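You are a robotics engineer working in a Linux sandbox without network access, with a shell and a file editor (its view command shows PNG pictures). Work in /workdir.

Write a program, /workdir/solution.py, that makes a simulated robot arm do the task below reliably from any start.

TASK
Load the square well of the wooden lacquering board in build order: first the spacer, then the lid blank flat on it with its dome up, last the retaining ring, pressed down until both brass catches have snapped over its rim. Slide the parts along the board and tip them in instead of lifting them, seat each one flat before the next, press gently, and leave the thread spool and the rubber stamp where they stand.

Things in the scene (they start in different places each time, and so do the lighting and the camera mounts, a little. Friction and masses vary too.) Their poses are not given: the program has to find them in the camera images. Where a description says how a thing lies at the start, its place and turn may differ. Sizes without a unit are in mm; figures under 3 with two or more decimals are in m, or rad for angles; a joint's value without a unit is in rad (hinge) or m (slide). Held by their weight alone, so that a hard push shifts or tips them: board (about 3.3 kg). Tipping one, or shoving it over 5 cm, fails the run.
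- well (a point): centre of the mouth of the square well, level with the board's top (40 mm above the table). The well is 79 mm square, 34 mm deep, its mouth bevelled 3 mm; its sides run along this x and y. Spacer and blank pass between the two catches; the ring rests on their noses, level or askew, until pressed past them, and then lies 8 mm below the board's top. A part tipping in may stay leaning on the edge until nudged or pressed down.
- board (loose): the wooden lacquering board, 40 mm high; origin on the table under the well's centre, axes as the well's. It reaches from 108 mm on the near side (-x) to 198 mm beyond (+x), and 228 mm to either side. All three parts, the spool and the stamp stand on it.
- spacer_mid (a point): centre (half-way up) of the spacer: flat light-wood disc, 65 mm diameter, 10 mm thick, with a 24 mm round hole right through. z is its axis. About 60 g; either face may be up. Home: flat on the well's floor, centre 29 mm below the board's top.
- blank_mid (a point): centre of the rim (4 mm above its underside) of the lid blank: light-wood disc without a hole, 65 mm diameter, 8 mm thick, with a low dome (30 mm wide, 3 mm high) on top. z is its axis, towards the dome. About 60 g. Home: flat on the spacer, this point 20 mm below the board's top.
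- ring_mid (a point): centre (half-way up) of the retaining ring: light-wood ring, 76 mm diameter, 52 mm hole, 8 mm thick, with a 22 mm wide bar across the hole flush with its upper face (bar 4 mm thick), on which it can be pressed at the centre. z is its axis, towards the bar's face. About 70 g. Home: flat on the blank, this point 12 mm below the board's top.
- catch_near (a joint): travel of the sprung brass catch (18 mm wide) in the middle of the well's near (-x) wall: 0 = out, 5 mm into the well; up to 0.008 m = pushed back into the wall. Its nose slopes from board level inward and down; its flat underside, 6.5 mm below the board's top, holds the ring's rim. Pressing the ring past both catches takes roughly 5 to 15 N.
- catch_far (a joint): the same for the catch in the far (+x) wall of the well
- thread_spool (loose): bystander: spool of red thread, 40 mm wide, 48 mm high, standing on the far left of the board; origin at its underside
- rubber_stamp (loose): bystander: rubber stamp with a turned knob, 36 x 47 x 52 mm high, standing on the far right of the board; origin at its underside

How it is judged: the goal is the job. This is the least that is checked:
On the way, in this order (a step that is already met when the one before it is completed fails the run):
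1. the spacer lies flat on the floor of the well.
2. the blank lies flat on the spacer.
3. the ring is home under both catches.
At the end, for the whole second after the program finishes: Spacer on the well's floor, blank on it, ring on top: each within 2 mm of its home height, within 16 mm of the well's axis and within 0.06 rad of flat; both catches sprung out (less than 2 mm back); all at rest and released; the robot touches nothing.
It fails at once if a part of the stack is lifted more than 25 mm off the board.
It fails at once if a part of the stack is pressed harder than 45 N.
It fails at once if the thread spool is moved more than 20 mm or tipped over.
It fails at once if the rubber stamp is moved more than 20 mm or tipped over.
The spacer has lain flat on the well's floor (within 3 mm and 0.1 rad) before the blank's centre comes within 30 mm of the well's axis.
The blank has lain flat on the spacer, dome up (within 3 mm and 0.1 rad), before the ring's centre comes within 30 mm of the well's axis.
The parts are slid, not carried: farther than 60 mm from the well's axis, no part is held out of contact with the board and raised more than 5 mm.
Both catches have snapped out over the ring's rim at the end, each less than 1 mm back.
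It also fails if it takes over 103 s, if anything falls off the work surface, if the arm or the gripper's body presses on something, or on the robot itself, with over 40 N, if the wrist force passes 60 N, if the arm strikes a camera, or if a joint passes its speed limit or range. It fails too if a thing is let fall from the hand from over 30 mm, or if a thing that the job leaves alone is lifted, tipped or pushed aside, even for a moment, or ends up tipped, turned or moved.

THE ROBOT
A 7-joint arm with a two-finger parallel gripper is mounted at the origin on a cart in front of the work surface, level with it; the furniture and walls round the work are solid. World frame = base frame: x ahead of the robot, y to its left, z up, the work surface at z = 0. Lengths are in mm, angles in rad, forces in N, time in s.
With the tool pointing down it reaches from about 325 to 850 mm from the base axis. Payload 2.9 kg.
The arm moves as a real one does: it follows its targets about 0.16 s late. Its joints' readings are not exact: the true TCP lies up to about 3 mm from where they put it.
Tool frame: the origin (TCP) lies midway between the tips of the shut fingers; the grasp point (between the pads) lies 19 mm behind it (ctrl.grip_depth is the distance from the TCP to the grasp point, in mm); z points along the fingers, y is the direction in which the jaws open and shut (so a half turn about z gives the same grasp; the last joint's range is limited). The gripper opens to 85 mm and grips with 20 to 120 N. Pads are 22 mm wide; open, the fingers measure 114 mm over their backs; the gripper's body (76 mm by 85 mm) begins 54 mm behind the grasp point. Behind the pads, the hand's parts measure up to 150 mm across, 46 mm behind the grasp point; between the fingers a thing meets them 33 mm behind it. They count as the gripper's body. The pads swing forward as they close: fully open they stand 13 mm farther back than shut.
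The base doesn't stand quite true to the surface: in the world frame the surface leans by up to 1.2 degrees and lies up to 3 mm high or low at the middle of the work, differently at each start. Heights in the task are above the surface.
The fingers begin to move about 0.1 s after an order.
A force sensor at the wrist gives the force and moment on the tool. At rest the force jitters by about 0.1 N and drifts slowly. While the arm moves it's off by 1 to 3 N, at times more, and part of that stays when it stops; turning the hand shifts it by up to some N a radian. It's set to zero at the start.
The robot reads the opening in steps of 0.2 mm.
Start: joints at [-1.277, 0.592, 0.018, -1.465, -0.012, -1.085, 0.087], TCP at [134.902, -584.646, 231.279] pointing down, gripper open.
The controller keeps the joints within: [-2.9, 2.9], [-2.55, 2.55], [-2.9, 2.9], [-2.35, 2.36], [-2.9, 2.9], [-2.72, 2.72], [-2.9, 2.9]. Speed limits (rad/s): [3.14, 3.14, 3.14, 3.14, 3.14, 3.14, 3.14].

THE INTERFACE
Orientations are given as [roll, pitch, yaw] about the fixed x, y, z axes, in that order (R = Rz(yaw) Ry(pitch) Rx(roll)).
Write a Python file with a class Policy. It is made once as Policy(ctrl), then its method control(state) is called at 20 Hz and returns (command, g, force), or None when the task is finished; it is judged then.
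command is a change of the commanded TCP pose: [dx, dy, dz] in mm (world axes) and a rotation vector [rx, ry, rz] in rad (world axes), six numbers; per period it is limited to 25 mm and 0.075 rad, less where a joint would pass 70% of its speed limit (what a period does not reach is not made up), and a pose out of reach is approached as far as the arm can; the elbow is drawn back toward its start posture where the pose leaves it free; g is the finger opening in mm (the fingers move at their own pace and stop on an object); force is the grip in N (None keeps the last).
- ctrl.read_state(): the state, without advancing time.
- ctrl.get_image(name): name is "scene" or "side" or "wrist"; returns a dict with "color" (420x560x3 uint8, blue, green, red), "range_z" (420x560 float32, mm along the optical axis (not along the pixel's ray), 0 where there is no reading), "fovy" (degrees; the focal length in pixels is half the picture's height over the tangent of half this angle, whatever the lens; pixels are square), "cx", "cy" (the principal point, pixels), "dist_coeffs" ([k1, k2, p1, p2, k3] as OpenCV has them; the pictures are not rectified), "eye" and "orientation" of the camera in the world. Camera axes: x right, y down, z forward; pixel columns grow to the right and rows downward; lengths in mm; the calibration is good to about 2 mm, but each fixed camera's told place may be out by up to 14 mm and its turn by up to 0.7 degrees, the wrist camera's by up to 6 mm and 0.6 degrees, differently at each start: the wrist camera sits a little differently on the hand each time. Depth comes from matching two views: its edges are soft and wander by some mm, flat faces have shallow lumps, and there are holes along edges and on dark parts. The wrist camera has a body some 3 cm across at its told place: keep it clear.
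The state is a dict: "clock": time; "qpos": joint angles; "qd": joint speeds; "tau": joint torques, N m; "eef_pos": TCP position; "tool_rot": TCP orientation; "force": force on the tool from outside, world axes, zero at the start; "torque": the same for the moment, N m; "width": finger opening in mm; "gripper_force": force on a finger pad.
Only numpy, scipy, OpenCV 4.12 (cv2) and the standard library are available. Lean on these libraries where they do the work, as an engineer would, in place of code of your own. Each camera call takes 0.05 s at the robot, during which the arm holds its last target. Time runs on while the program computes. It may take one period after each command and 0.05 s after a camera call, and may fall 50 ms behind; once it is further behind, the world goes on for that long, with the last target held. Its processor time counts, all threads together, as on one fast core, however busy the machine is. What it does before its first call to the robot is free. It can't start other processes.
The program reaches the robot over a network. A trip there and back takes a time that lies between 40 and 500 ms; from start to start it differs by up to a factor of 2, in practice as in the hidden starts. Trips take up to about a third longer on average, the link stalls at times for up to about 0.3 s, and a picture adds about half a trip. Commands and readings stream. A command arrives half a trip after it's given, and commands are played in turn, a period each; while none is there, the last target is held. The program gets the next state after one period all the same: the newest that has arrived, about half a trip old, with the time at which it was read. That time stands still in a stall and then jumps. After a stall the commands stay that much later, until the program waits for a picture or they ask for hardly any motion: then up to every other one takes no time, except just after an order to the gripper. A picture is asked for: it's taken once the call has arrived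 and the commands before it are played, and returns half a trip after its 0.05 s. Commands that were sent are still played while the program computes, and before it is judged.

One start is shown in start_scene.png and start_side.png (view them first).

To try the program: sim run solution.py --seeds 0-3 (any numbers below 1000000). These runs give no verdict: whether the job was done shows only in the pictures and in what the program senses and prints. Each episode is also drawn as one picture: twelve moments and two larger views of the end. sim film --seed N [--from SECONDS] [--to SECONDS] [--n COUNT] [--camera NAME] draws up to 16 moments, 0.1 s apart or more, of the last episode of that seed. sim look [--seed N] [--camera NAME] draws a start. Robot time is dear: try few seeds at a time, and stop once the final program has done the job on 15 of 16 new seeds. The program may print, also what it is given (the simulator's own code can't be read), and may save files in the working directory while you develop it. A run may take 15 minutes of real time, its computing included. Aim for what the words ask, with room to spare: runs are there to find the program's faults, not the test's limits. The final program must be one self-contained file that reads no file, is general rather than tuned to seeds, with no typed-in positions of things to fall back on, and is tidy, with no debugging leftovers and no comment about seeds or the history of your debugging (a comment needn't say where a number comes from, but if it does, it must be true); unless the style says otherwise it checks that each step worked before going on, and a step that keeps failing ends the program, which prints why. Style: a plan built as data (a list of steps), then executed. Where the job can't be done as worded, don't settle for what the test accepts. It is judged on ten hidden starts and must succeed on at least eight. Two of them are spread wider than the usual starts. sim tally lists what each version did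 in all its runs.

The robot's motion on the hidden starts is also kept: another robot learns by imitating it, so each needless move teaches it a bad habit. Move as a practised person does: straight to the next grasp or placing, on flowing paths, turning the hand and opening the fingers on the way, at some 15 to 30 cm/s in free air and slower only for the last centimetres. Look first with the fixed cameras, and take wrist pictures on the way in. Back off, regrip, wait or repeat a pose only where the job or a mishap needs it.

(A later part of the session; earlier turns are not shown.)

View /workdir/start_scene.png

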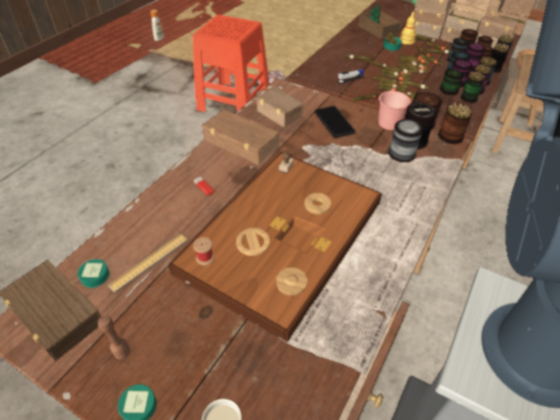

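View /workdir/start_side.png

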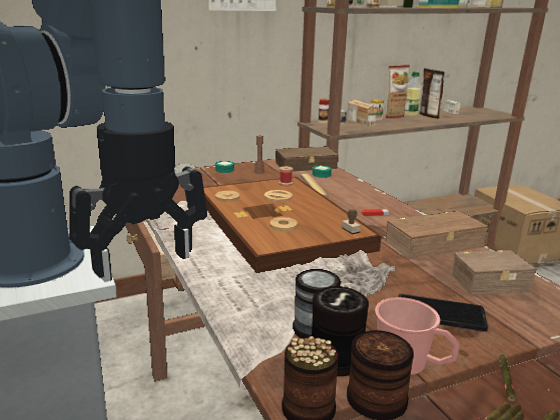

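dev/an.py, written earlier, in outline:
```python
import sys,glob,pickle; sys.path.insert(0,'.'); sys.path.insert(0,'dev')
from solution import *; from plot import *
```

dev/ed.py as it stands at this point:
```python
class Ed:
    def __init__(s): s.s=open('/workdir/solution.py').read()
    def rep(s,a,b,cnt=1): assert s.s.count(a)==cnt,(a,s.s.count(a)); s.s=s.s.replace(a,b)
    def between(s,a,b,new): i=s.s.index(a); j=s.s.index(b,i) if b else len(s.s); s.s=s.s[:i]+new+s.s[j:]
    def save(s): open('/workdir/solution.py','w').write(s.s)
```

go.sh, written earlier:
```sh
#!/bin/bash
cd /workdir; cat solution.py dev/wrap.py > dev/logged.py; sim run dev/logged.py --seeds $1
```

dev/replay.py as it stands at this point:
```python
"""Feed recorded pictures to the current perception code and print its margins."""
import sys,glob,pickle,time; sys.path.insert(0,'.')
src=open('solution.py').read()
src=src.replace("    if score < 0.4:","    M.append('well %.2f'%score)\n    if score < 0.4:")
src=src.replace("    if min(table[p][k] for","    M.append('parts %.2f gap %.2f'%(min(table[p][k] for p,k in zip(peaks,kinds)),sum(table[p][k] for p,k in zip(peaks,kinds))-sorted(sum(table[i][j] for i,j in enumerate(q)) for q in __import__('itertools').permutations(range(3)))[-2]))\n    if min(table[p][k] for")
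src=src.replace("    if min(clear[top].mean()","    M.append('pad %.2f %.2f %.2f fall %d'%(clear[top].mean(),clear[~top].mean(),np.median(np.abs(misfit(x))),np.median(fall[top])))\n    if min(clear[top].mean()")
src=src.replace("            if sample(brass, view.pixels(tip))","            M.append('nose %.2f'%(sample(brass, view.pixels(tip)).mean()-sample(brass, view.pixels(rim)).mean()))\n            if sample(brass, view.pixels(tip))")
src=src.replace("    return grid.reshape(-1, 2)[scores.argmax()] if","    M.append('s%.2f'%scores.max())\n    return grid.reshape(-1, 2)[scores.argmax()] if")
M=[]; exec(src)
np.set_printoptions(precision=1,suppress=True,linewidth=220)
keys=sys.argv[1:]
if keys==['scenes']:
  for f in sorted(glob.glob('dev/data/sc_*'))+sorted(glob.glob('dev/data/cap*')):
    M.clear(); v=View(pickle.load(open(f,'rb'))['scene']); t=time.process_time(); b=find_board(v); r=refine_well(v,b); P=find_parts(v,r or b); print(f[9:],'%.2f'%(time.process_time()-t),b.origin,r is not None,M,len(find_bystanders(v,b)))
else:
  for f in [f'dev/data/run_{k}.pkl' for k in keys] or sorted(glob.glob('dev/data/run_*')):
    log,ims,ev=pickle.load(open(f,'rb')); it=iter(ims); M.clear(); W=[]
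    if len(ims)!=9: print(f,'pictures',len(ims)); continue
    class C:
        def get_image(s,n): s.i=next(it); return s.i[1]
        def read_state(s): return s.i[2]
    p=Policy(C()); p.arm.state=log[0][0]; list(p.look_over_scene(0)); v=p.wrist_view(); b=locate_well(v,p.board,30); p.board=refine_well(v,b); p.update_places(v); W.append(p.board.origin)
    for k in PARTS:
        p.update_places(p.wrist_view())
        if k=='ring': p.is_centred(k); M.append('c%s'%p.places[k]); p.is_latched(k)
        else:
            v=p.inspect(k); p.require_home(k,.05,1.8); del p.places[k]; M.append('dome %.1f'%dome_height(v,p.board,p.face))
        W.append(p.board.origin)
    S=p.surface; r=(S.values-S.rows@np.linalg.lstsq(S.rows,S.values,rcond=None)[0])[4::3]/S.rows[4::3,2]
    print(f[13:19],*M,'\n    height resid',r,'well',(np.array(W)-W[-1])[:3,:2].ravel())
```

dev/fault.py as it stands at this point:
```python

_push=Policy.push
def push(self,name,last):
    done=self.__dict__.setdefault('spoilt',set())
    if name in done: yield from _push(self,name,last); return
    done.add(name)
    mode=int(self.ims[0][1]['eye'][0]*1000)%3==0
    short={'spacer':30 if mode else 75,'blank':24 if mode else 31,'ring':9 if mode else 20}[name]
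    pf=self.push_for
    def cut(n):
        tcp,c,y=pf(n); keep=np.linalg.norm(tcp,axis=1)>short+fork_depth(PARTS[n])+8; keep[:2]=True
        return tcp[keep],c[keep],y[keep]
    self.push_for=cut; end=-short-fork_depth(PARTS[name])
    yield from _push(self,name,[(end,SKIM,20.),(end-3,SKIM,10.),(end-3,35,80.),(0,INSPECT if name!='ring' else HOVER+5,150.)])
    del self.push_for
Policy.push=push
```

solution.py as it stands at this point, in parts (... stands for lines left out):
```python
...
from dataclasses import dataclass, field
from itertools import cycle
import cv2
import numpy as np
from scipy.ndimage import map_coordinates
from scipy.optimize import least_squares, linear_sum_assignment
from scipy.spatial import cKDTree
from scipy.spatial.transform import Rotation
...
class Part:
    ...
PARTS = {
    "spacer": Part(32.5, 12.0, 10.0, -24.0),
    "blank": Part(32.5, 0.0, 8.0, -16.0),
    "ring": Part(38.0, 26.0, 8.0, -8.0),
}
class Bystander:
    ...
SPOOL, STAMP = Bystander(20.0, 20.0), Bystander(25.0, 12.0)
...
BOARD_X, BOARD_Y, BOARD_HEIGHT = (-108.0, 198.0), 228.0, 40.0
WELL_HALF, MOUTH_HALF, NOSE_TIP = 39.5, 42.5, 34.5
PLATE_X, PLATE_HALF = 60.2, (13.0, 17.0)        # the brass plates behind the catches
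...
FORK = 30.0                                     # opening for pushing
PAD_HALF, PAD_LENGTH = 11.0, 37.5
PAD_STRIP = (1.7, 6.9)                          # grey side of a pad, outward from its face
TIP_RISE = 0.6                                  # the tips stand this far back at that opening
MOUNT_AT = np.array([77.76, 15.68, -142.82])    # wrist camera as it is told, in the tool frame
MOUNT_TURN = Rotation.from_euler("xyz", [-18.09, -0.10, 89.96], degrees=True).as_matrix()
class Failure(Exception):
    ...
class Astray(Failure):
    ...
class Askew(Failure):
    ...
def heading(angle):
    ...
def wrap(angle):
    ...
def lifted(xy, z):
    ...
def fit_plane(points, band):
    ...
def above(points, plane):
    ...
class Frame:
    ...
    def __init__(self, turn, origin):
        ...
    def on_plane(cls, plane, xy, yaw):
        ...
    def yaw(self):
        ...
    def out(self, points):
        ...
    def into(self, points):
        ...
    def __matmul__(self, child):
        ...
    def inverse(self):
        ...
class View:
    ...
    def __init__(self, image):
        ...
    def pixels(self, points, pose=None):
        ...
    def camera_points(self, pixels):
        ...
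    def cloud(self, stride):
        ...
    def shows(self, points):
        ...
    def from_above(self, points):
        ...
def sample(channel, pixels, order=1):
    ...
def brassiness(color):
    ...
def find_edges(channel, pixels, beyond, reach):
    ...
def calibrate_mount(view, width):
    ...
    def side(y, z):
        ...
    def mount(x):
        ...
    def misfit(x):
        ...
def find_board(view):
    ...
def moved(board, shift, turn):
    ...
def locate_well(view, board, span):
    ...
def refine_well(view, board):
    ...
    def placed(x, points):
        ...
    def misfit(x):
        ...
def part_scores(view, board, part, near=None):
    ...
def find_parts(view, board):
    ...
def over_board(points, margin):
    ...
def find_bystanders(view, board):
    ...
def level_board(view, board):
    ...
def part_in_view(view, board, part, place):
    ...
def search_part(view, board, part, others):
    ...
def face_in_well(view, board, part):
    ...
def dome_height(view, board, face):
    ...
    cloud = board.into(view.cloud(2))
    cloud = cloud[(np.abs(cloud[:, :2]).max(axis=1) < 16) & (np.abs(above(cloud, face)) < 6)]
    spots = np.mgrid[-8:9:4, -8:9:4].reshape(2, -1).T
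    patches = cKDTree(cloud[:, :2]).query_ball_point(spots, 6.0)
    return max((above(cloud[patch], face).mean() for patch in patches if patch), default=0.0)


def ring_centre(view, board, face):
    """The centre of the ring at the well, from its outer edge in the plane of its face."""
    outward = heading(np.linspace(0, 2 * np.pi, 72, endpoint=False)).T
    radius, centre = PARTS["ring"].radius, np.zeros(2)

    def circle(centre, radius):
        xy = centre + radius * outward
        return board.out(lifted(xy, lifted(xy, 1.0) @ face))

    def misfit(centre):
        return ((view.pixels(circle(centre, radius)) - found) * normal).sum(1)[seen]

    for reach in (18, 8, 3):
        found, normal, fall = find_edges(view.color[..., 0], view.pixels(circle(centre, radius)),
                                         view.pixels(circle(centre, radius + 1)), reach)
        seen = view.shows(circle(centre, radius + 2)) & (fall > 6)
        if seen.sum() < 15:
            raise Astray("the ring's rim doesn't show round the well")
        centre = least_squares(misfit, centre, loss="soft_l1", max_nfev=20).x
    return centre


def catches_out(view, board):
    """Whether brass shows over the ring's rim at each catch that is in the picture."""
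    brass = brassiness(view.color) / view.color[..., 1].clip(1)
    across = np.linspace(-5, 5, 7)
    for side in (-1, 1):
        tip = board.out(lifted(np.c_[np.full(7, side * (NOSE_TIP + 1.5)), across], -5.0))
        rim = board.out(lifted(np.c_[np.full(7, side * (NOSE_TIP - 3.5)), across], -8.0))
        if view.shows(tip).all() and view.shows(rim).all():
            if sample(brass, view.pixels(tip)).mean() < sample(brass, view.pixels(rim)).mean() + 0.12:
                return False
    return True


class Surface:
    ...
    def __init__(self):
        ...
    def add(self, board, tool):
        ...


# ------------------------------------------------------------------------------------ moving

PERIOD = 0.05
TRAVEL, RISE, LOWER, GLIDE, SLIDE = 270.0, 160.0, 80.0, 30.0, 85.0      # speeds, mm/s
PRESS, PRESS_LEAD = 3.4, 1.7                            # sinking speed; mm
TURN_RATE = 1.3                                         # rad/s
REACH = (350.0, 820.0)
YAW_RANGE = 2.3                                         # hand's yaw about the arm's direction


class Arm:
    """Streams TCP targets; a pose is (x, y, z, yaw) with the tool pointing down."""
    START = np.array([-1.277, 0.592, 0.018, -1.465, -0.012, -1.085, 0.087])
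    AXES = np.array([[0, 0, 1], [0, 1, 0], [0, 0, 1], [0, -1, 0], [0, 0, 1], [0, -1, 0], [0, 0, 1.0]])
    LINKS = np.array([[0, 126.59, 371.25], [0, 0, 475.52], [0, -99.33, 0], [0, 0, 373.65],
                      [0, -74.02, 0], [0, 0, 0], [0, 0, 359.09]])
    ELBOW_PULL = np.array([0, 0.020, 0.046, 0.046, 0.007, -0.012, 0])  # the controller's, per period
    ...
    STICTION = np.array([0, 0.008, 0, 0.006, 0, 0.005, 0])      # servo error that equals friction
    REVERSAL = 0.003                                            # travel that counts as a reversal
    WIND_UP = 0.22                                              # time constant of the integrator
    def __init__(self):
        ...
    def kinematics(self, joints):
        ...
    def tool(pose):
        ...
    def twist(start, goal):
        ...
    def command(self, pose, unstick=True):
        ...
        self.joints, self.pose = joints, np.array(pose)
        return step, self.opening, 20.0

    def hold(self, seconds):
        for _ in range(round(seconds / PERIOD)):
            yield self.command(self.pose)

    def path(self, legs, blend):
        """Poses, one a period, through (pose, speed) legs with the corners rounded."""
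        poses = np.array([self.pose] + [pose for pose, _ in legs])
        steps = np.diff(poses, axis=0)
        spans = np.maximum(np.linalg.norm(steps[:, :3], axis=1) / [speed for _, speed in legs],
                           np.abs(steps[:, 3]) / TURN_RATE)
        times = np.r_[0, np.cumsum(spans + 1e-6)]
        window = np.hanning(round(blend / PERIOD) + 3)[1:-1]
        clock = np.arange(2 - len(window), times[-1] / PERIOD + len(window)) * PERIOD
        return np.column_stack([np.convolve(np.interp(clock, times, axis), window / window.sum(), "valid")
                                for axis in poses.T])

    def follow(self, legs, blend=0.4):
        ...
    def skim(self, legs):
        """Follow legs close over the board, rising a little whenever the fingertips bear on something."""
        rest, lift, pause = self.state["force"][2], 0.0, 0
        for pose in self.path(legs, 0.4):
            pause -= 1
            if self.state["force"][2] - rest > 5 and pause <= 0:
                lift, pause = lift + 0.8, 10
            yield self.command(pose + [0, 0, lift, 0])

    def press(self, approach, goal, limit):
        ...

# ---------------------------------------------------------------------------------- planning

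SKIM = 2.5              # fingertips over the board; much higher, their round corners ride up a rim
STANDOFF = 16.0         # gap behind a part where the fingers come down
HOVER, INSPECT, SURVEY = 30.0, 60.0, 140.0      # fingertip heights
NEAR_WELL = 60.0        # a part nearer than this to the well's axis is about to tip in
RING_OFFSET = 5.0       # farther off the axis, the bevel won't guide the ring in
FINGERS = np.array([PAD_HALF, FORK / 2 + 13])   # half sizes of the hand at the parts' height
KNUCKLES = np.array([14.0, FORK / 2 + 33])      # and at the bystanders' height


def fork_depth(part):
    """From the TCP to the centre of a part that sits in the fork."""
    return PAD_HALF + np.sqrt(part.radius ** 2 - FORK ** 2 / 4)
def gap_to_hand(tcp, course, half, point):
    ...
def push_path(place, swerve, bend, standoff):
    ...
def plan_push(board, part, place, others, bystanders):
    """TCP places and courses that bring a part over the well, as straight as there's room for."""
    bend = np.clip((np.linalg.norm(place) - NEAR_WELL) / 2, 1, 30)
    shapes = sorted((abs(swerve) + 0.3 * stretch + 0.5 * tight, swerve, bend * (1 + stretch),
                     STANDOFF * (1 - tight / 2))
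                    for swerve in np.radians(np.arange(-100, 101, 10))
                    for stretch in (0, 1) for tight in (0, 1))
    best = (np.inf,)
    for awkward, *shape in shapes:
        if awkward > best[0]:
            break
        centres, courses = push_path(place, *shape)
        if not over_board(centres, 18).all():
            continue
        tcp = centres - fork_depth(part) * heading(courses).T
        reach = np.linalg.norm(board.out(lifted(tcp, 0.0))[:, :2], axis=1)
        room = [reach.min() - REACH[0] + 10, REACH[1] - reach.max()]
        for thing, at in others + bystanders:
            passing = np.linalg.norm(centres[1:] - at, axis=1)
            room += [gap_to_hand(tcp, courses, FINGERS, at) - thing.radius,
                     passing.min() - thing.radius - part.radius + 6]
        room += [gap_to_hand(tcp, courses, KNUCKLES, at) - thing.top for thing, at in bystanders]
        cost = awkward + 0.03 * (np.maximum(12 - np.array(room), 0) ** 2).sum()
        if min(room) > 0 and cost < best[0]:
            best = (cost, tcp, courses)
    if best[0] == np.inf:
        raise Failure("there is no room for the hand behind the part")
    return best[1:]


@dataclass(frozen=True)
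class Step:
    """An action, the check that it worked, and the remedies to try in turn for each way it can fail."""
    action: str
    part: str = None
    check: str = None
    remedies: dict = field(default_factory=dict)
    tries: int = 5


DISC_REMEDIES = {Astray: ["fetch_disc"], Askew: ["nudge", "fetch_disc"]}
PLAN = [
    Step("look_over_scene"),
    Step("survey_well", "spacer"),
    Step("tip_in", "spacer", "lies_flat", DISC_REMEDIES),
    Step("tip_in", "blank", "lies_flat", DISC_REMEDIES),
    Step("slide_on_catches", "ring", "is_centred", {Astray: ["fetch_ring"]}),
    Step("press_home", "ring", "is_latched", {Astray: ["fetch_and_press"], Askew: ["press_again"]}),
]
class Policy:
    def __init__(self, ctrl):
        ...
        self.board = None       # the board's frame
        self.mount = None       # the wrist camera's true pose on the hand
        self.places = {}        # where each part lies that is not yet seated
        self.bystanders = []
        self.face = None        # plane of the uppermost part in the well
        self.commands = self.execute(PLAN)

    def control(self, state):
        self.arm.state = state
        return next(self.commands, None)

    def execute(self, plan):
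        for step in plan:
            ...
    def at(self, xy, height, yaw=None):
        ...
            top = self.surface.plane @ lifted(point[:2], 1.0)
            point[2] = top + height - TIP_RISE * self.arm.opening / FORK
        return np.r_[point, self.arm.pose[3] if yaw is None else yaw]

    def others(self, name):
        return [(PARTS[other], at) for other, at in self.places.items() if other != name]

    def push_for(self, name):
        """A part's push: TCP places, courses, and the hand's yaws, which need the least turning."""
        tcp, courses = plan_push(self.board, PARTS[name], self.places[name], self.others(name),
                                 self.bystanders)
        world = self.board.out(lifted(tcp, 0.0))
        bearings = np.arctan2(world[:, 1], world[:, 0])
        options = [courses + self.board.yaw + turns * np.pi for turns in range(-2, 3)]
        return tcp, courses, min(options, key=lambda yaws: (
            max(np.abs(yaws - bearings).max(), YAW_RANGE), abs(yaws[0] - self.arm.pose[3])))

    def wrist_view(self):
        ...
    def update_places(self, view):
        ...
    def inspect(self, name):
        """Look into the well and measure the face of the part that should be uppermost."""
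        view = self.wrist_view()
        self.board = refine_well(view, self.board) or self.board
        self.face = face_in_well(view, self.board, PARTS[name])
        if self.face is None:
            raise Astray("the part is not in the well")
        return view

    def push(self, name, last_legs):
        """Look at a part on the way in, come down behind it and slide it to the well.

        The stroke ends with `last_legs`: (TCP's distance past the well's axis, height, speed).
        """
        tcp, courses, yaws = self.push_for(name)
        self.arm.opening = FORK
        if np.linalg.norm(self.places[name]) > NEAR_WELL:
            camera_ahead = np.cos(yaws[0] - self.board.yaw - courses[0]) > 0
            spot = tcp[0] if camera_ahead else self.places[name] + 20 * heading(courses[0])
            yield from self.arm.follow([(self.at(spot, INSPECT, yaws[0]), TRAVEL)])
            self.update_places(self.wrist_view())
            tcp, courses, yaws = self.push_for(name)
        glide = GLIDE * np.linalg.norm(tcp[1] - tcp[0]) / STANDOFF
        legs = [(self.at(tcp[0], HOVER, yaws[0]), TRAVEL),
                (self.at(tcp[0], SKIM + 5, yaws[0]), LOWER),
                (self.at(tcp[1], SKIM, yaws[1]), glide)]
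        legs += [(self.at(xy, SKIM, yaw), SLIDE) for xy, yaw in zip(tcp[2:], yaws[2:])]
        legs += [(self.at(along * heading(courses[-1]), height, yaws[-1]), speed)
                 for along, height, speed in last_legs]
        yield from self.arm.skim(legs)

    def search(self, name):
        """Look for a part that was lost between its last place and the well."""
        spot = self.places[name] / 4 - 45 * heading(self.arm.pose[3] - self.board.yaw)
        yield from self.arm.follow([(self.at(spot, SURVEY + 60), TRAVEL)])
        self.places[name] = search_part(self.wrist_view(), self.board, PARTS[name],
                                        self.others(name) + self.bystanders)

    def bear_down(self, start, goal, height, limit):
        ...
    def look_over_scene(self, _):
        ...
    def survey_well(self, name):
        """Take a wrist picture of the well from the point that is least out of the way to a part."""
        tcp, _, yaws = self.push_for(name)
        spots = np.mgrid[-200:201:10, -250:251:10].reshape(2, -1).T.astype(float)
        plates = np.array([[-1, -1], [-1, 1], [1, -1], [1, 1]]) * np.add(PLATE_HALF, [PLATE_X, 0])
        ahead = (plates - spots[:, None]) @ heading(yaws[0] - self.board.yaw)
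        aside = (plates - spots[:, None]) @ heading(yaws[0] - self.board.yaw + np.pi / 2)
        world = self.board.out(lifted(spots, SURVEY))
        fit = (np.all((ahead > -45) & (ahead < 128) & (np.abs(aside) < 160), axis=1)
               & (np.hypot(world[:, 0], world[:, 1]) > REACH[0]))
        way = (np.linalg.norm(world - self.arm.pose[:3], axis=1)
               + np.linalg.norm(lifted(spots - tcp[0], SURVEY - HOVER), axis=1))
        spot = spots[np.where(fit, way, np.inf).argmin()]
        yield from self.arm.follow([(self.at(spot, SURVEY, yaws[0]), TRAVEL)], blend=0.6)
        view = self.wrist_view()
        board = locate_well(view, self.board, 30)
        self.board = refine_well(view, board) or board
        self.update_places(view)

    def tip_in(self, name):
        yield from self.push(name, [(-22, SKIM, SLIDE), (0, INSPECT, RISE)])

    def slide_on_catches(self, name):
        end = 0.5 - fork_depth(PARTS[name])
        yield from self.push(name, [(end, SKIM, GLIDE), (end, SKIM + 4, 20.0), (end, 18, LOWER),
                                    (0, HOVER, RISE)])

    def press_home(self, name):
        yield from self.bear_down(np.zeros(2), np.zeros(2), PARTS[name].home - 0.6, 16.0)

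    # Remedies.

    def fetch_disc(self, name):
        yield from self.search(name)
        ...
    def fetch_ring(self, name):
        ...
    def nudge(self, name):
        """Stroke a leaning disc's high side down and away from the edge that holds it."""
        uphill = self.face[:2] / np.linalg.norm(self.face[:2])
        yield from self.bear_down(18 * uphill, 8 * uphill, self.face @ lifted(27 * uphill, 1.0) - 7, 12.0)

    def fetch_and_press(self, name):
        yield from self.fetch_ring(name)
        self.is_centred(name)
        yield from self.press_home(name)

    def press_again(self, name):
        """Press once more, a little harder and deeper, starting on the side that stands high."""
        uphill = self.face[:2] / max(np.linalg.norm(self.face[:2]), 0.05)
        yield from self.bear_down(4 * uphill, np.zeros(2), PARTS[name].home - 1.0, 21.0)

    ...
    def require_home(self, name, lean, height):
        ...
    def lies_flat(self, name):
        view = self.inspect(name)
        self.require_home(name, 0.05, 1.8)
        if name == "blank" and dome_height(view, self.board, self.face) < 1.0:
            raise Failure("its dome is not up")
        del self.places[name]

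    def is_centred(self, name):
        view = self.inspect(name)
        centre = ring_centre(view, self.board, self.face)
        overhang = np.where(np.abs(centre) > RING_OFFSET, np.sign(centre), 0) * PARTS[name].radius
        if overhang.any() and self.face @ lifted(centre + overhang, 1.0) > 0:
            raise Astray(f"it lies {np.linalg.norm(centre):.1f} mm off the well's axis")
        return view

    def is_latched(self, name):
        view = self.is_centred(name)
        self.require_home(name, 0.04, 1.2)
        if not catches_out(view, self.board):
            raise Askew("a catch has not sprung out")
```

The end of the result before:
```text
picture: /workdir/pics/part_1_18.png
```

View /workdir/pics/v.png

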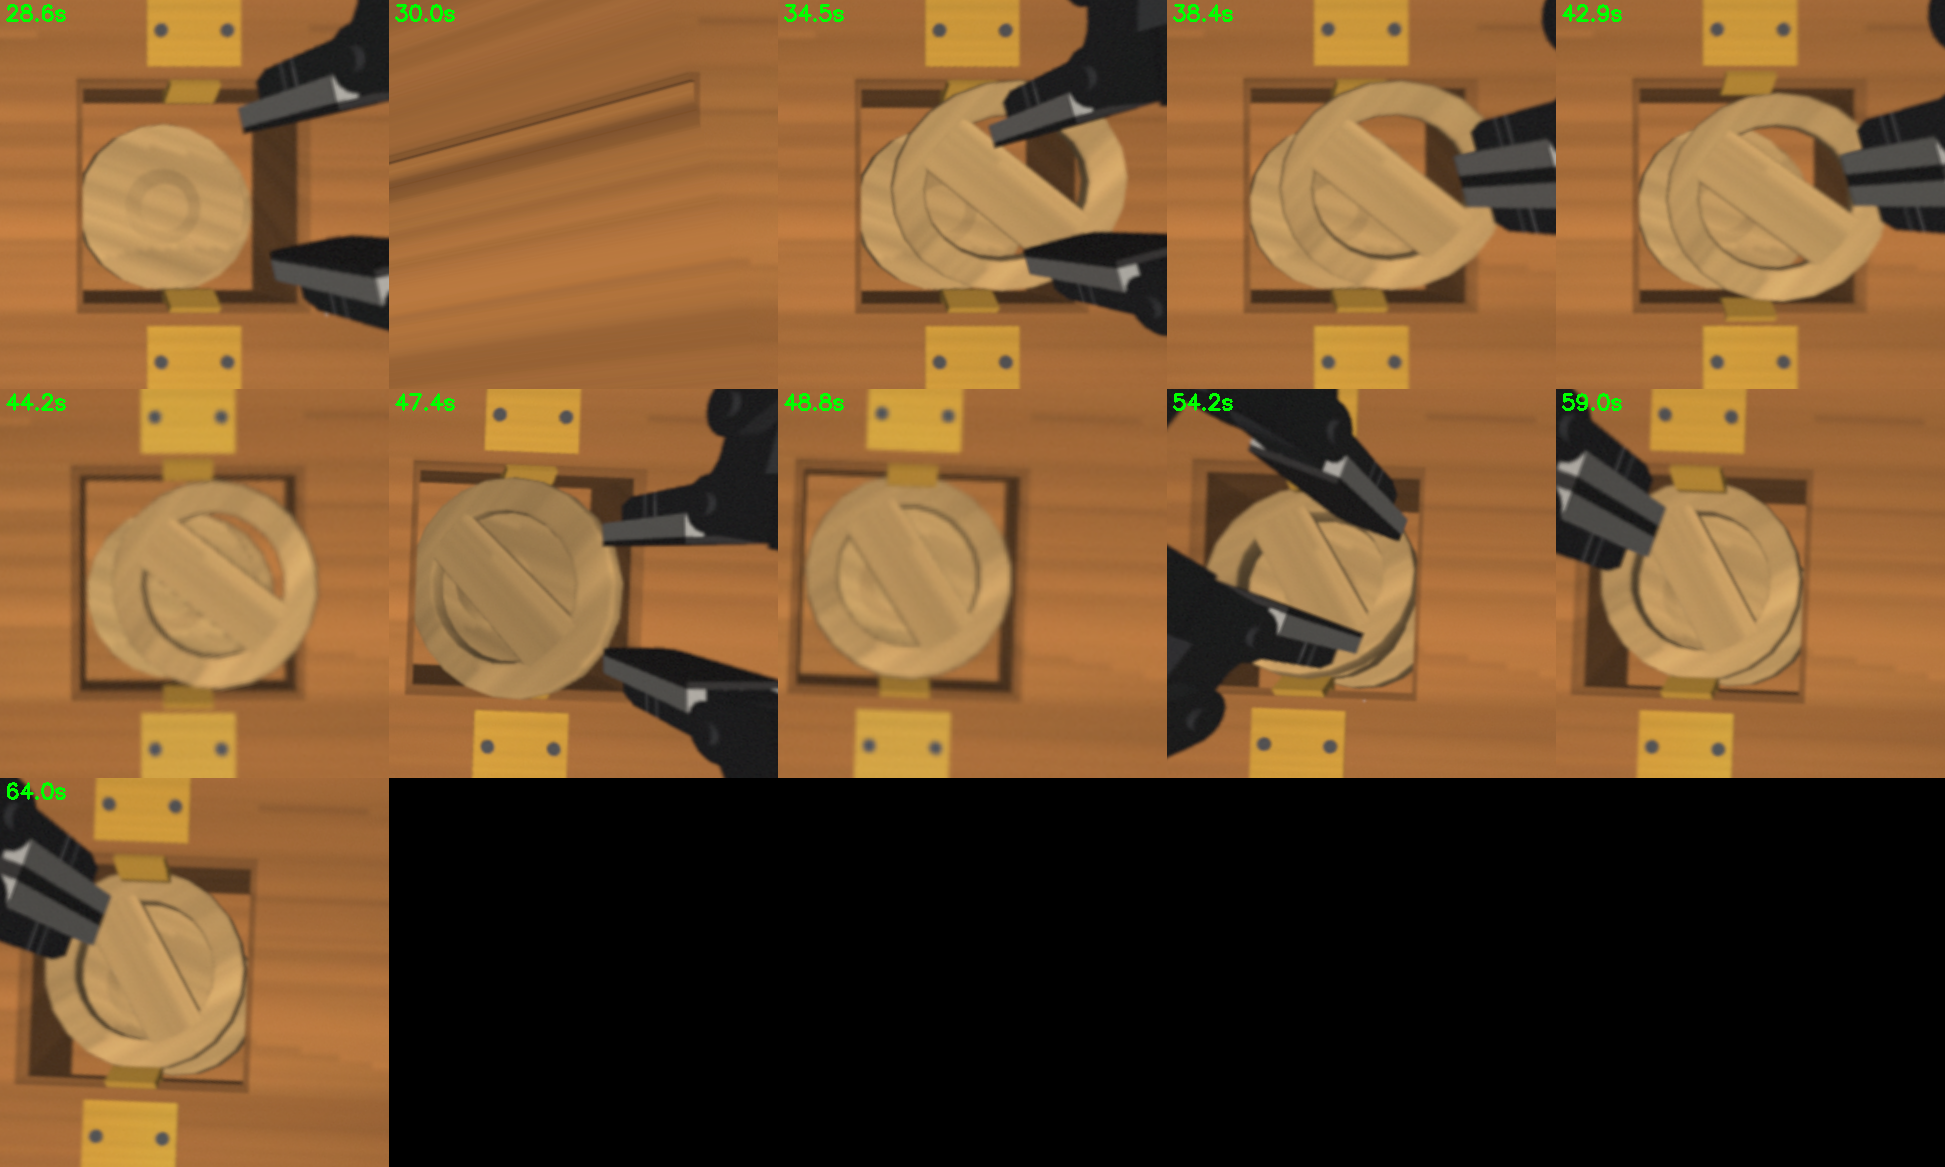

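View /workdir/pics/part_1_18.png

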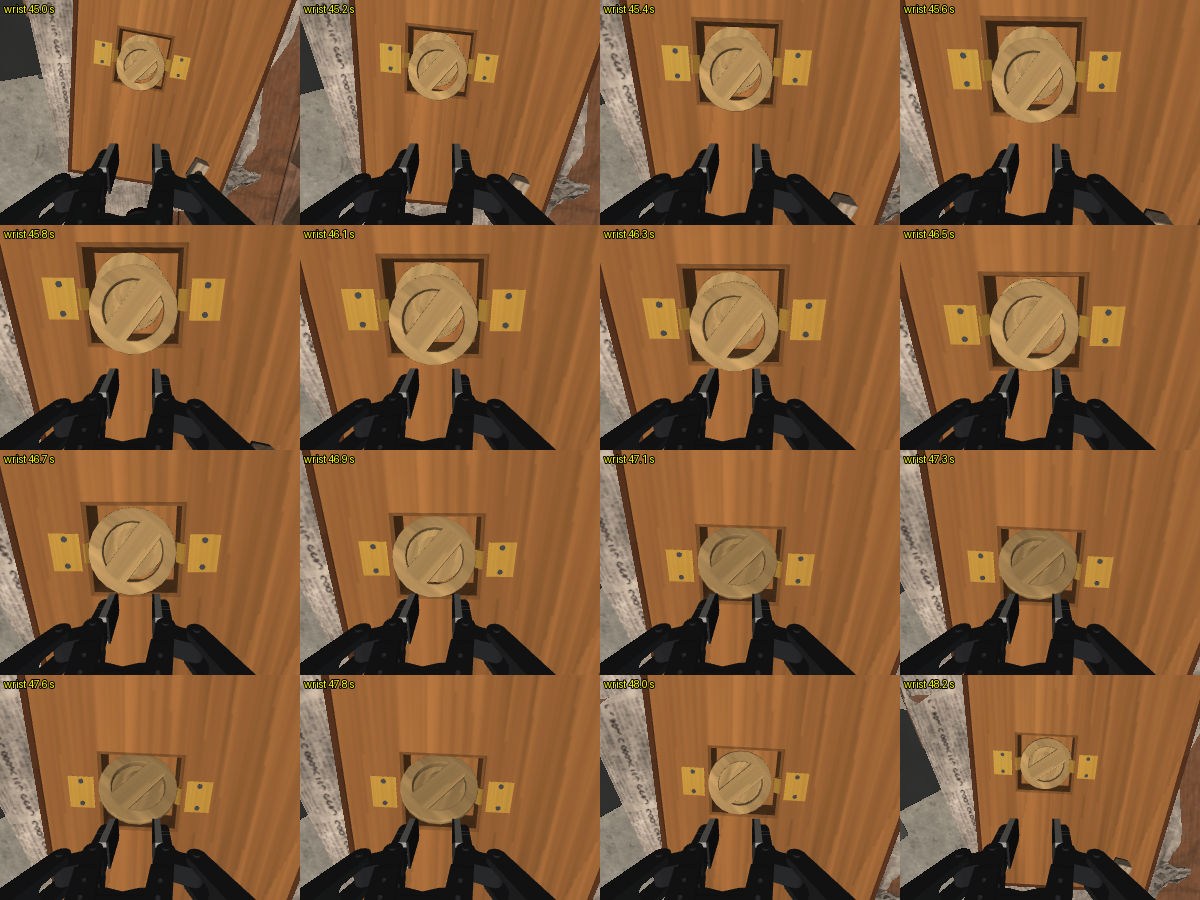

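```bash
cd /workdir; cat > dev/t7.py <<'E'
import sys; sys.path.insert(0,'dev')
from an import *
for key,a,b in (('233412',49.5,54),('219089',11,14.3)):
    log,ims,ev,t,B,A,C,F=load(key)
    for i in np.where((t>a)&(t<b))[0][::3]: print(key,'%.2f'%t[i],'h %.1f cmd %.1f'%(A[i,2]+.6,C[i-9,2]+.6),log[i][0]['qd'],log[i][0]['tau'][[1,3]].round())
E
python3 dev/t7.py
```

```text
233412 49.52 h 153.3 cmd 165.4 [ 0.25  0.36 -0.   -0.09  0.13  0.46  0.58] [2. 3.]
233412 49.65 h 124.8 cmd 131.4 [ 0.26  0.43  0.   -0.06  0.16  0.47  0.61] [-8.  3.]
233412 49.81 h 89.6 cmd 97.2 [0.23 0.45 0.03 0.01 0.17 0.44 0.58] [-26.  15.]
233412 49.95 h 58.7 cmd 63.2 [0.18 0.4  0.04 0.   0.14 0.35 0.46] [-38.  31.]
233412 50.12 h 29.4 cmd 34.6 [0.05 0.2  0.06 0.01 0.09 0.23 0.17] [-66.  30.]
233412 50.26 h 18.0 cmd 17.9 [-0.01  0.11  0.07  0.    0.03  0.17  0.04] [-53.   3.]
233412 50.42 h 10.3 cmd 9.1 [-0.    0.04  0.05 -0.07 -0.    0.09  0.  ] [-51.  -4.]
233412 50.55 h 7.0 cmd 5.9 [-0.08 -0.01  0.03 -0.06 -0.    0.07  0.  ] [-57.  -3.]
233412 50.71 h 5.0 cmd 4.6 [-0.08 -0.    0.02 -0.05 -0.    0.05 -0.02] [-72.  -3.]
233412 50.87 h 3.8 cmd 3.3 [-0.03  0.01 -0.    0.   -0.    0.01  0.26] [-29.   2.]
233412 51.00 h 1.8 cmd 2.6 [-0.01  0.06 -0.17  0.01  0.26  0.    0.63] [-33.  28.]
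233412 51.17 h 1.3 cmd 2.4 [ 0.08  0.08 -0.24  0.06  0.35 -0.    0.87] [-38.  29.]
233412 51.29 h 0.9 cmd 2.4 [ 0.08  0.09 -0.25  0.06  0.34 -0.07  0.92] [-39.  28.]
233412 51.46 h 0.7 cmd 2.4 [ 0.07  0.09 -0.23  0.06  0.32 -0.06  0.95] [-40.  28.]
233412 51.61 h 0.5 cmd 2.4 [ 0.06  0.09 -0.22  0.05  0.3  -0.06  0.97] [-40.  28.]
233412 51.77 h 0.4 cmd 2.4 [ 0.05  0.09 -0.2   0.04  0.28 -0.06  0.98] [-41.  27.]
233412 51.92 h 0.3 cmd 2.4 [ 0.03  0.08 -0.19  0.04  0.27 -0.07  1.  ] [-41.  27.]
233412 52.07 h 0.2 cmd 2.4 [ 0.03  0.08 -0.18  0.04  0.25 -0.06  1.01] [-42.  27.]
233412 52.22 h 0.2 cmd 2.4 [ 0.02  0.08 -0.17  0.03  0.23 -0.06  1.03] [-42.  27.]
233412 52.37 h 0.1 cmd 2.4 [ 0.01  0.07 -0.16  0.03  0.22 -0.06  1.04] [-42.  27.]
233412 52.52 h 0.0 cmd 2.4 [ 0.    0.07 -0.15  0.02  0.2  -0.06  1.05] [-43.  26.]
233412 52.65 h -0.0 cmd 2.4 [-0.    0.07 -0.14  0.02  0.19 -0.06  1.06] [-43.  26.]
233412 52.82 h 0.0 cmd 2.4 [ 0.    0.06 -0.13  0.02  0.18 -0.06  1.08] [-41.  24.]
233412 52.97 h 0.1 cmd 2.4 [-0.    0.06 -0.12  0.02  0.17 -0.07  1.09] [-41.  24.]
233412 53.12 h 0.0 cmd 2.4 [-0.01  0.05 -0.09  0.04  0.14 -0.08  1.08] [-42.  24.]
233412 53.23 h 0.1 cmd 2.5 [ 0.01  0.04 -0.1  -0.03  0.08 -0.03  0.94] [-57.  19.]
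233412 53.42 h 0.9 cmd 3.4 [-0.03 -0.    0.02 -0.01  0.   -0.01  0.44] [-154.   -3.]
233412 53.58 h 6.6 cmd 7.9 [ 0.01 -0.13  0.07 -0.03 -0.24 -0.    0.3 ] [-145.   -5.]
233412 53.72 h 13.4 cmd 15.8 [ 0.07 -0.12  0.04 -0.02 -0.25 -0.08  0.39] [-127.   26.]
233412 53.87 h 19.8 cmd 23.6 [ 0.21 -0.08  0.07  0.09 -0.21 -0.07  0.44] [-127.   27.]
219089 11.02 h 14.8 cmd 17.3 [-0.01  0.09 -0.    0.   -0.01 -0.   -0.05] [-90.  30.]
219089 11.15 h 10.1 cmd 9.9 [ 0.01  0.01 -0.01  0.01  0.    0.15 -0.03] [-84.   7.]
219089 11.34 h 7.5 cmd 7.4 [ 0.01 -0.   -0.08 -0.13  0.1   0.07 -0.03] [-167.    4.]
219089 11.47 h 6.5 cmd 6.0 [ 0.04 -0.04 -0.06 -0.09  0.06  0.09 -0.  ] [-157.    4.]
219089 11.64 h 6.2 cmd 4.7 [ 0.05 -0.02 -0.17 -0.09  0.17  0.09  0.36] [-151.    4.]
219089 11.78 h 5.1 cmd 4.1 [ 0.08  0.   -0.28 -0.06  0.28  0.1   0.77] [-152.    4.]
219089 11.93 h 4.7 cmd 3.9 [ 0.1  -0.   -0.32 -0.06  0.33  0.09  0.96] [-143.    4.]
219089 12.08 h 4.9 cmd 3.8 [ 0.11 -0.   -0.31 -0.07  0.33  0.09  1.01] [-139.    3.]
219089 12.22 h 4.9 cmd 3.7 [ 0.12 -0.   -0.31 -0.1   0.33  0.09  1.03] [-140.    2.]
219089 12.38 h 4.2 cmd 3.5 [ 0.14 -0.   -0.29 -0.13  0.33  0.1   1.05] [-150.    1.]
219089 12.54 h 2.5 cmd 3.4 [ 0.15 -0.03 -0.23 -0.17  0.25  0.11  0.84] [-161.    1.]
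219089 12.69 h 2.7 cmd 3.2 [ 0.14 -0.06 -0.08 -0.19  0.1   0.12  0.42] [-157.    1.]
219089 12.84 h 2.8 cmd 3.1 [ 0.12 -0.08  0.   -0.2   0.01  0.12  0.19] [-153.    0.]
219089 12.97 h 3.2 cmd 3.0 [ 0.11 -0.09 -0.   -0.19 -0.    0.11  0.13] [-149.    1.]
219089 13.11 h 3.5 cmd 2.8 [ 0.12 -0.07 -0.   -0.18  0.    0.11  0.12] [-148.    0.]
219089 13.29 h 3.5 cmd 2.7 [ 0.12 -0.07 -0.   -0.17  0.    0.1   0.12] [-147.    0.]
219089 13.44 h 3.6 cmd 2.6 [ 0.08 -0.05  0.02 -0.12 -0.    0.08  0.1 ] [-144.   -0.]
219089 13.59 h 2.8 cmd 2.5 [ 0.12 -0.06  0.02 -0.16  0.    0.09  0.11] [-148.   -1.]
219089 13.73 h 2.5 cmd 2.4 [ 0.13 -0.06  0.01 -0.15  0.    0.09  0.12] [-144.   -0.]
219089 13.89 h 2.5 cmd 2.2 [ 0.13 -0.06  0.   -0.15 -0.    0.09  0.12] [-143.   -1.]
219089 14.03 h 2.7 cmd 2.7 [ 0.14 -0.07  0.   -0.14 -0.    0.06  0.12] [-151.   -0.]
219089 14.18 h 6.8 cmd 10.4 [ 0.13 -0.15  0.   -0.1  -0.   -0.    0.12] [-169.    2.]
```

```bash
cd /workdir; python3 - <<'E'
import sys; sys.path.insert(0,'dev')
from ed import Ed
e=Ed()
e.between("def ring_centre(","def catches_out","")
e.between("RING_OFFSET =","FINGERS = np","")
e.rep("def path(self, legs, blend):","def path(self, legs, blend, turn_rate=TURN_RATE):")
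e.rep("np.abs(steps[:, 3]) / TURN_RATE)","np.abs(steps[:, 3]) / turn_rate)")
e.rep("for pose in self.path(legs, 0.4):","for pose in self.path(legs, 0.4, SKIM_TURN_RATE):")
e.between("TURN_RATE = 1.3","REACH =",'''TURN_RATE, SKIM_TURN_RATE = 1.3, 0.3    # rad/s; turning fast, the arm doesn't hold its height well
''')
e.between("        if np.linalg.norm(self.places[name]) > NEAR_WELL:","        glide = GLIDE",'''        camera_ahead = np.cos(yaws[0] - self.board.yaw - courses[0]) > 0
        spot = tcp[0] if camera_ahead else self.places[name] + 20 * heading(courses[0])
        yield from self.arm.follow([(self.at(spot, INSPECT, yaws[0]), TRAVEL)])
        if np.linalg.norm(self.places[name]) > NEAR_WELL:
            self.update_places(self.wrist_view())
            tcp, courses, yaws = self.push_for(name)
''')
e.rep('''        self.board = refine_well(view, self.board) or self.board
        self.face = face_in_well''','''        self.board = (refine_well(view, self.board)
                      or refine_well(view, locate_well(view, self.board, 24)) or self.board)
        self.face = face_in_well''')
e.rep('''        self.places[name] = search_part(self.wrist_view(), self.board, PARTS[name],
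                                        self.others(name) + self.bystanders)
''','''        view = self.wrist_view()
        place = search_part(view, self.board, PARTS[name], self.others(name) + self.bystanders)
        # A part that leans in the well is pushed on from its high side.
        self.places[name] = place if self.face is None else place + 4 * self.uphill()
''')
e.rep('''    def push_for(self''','''    def uphill(self):
        return heading(np.arctan2(self.face[1], self.face[0]))

    def push_for(self''')
e.between("    def slide_on_catches","    def press_home",'''    def slide_on_catches(self, name):
        """Bring the ring right over the well; the fork draws back before it rises, or it would lift it."""
        end = 0.5 - fork_depth(PARTS[name])
        yield from self.push(name, [(end, SKIM, GLIDE), (end, SKIM + 0.25, 1.0), (end - 5, SKIM + 1, GLIDE),
                                    (end - 5, 22, LOWER), (0, HOVER, RISE)])

''')
e.rep("        uphill = self.face[:2] / np.linalg.norm(self.face[:2])\n","        uphill = self.uphill()\n")
e.rep('''        uphill = self.face[:2] / max(np.linalg.norm(self.face[:2]), 0.05)
        yield from self.bear_down(4 * uphill,''','''        yield from self.bear_down(4 * self.uphill(),''')
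e.between("    def is_centred(","        self.require_home(name, 0.04",'''    def is_over_well(self, name):
        self.inspect(name)
        if self.face @ lifted(MOUTH_HALF * self.uphill(), 1.0) > PARTS[name].thickness + 1.5:
            raise Astray("it still hangs over the well's edge")

    def is_latched(self, name):
        view = self.inspect(name)
''')
e.rep('"is_centred"','"is_over_well"'); e.rep("self.is_centred(name)","self.is_over_well(name)")
e.rep('''    Step("press_home", "ring", "is_latched", {Astray: ["fetch_and_press"], Askew: ["press_again"]}),''','''    Step("press_home", "ring", "is_latched",
         {Astray: ["fetch_and_press"], Askew: ["press_again", "fetch_and_press"]}),''')
e.save()
s=open('/workdir/dev/wrap.py').read(); i=s.index("    def is_centred"); j=s.index("    def control"); open('/workdir/dev/wrap.py','w').write(s[:i]+s[j:])
s=open('/workdir/dev/replay.py').read().replace("p.is_centred(k); M.append('c%s'%p.places[k]);","p.is_over_well(k); M.append('edge %.1f'%(p.face@lifted(42.5*p.uphill(),1.)));"); open('/workdir/dev/replay.py','w').write(s)
E
sed -i "s/'spacer':30 if mode else 75,'blank':24 if mode else 31,'ring':9 if mode else 20/'spacer':-3,'blank':-3,'ring':9/; s/    if name in done:/    if name in done or name!='ring':/" dev/fault.py
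cat solution.py dev/fault.py dev/wrap.py > dev/logged.py; sim run dev/logged.py --seeds 18; dev/go.sh 6; dev/go.sh 21;  python3 dev/an.py 233412 270903 247933 >/dev/null
```

View /workdir/pics/v.png

```text
seed 18: ran (32.49 s, 0.19 s of it while the program computed)
  peaks (forces smoothed over 0.04 s; joint_speed as a share of its limit): {'wrist_N': 6.8, 'joint_speed': 0.29}
  printed:
      t=8.6 spacer face [0.0, -0.0, -23.95] well [460.5 -78.   39.5]
      t=14.3 blank face [0.0, 0.0, -15.95] well [460.3 -77.9  39.5]
      t=20.2 ring face [0.08, -0.1, 5.58] well [460.4 -77.9  39.4]
    slide_on_catches ring: it still hangs over the well's edge
      t=25.7 ring face [0.21, 0.02, -1.15] well [460.4 -78.   39.4]
      t=31.1 ring face [0.01, -0.0, -8.0] well [461.3 -78.5  39.6]
    Done: the stack is seated and both catches hold the ring.
    key 233412
seed 18 drawn, picture: /workdir/pics/film_44_18.png
1 run
seed 6: ran (33.37 s, 0.12 s of it while the program computed)
  peaks (forces smoothed over 0.04 s; joint_speed as a share of its limit): {'wrist_N': 16.69, 'joint_speed': 0.36}
  printed:
      t=9.1 spacer face [-0.0, 0.01, -24.37] well [518.8  -2.   41.5]
      t=15.3 blank face [-0.0, -0.0, -16.1] well [518.3  -2.1  41.3]
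      t=25.9 ring face [0.18, 0.0, -1.29] well [518.6  -2.2  41.6]
      t=32.0 ring face [0.0, -0.0, -8.18] well [518.5  -2.4  41.4]
    Done: the stack is seated and both catches hold the ring.
    key 270903
seed 6 drawn, picture: /workdir/pics/film_45_6.png
1 run
seed 21: ran (39.29 s, 0.18 s of it while the program computed)
  peaks (forces smoothed over 0.04 s; joint_speed as a share of its limit): {'wrist_N': 8.75, 'joint_speed': 0.39}
  printed:
      t=9.2 spacer face [-0.0, 0.0, -24.12] well [536.8  77.7  40.3]
      t=19.3 blank face [-0.0, 0.0, -15.98] well [536.8  78.   40.2]
      t=27.3 ring face [0.18, 0.35, -0.38] well [534.5  58.6  40.4]
    slide_on_catches ring: it still hangs over the well's edge
      t=33.0 ring face [0.2, -0.01, -2.05] well [534.7  58.8  40.4]
      t=37.9 ring face [0.0, -0.0, -8.07] well [535.   59.   40.5]
    Done: the stack is seated and both catches hold the ring.
    key 247933
seed 21 drawn, picture: /workdir/pics/film_46_21.png
1 run
```

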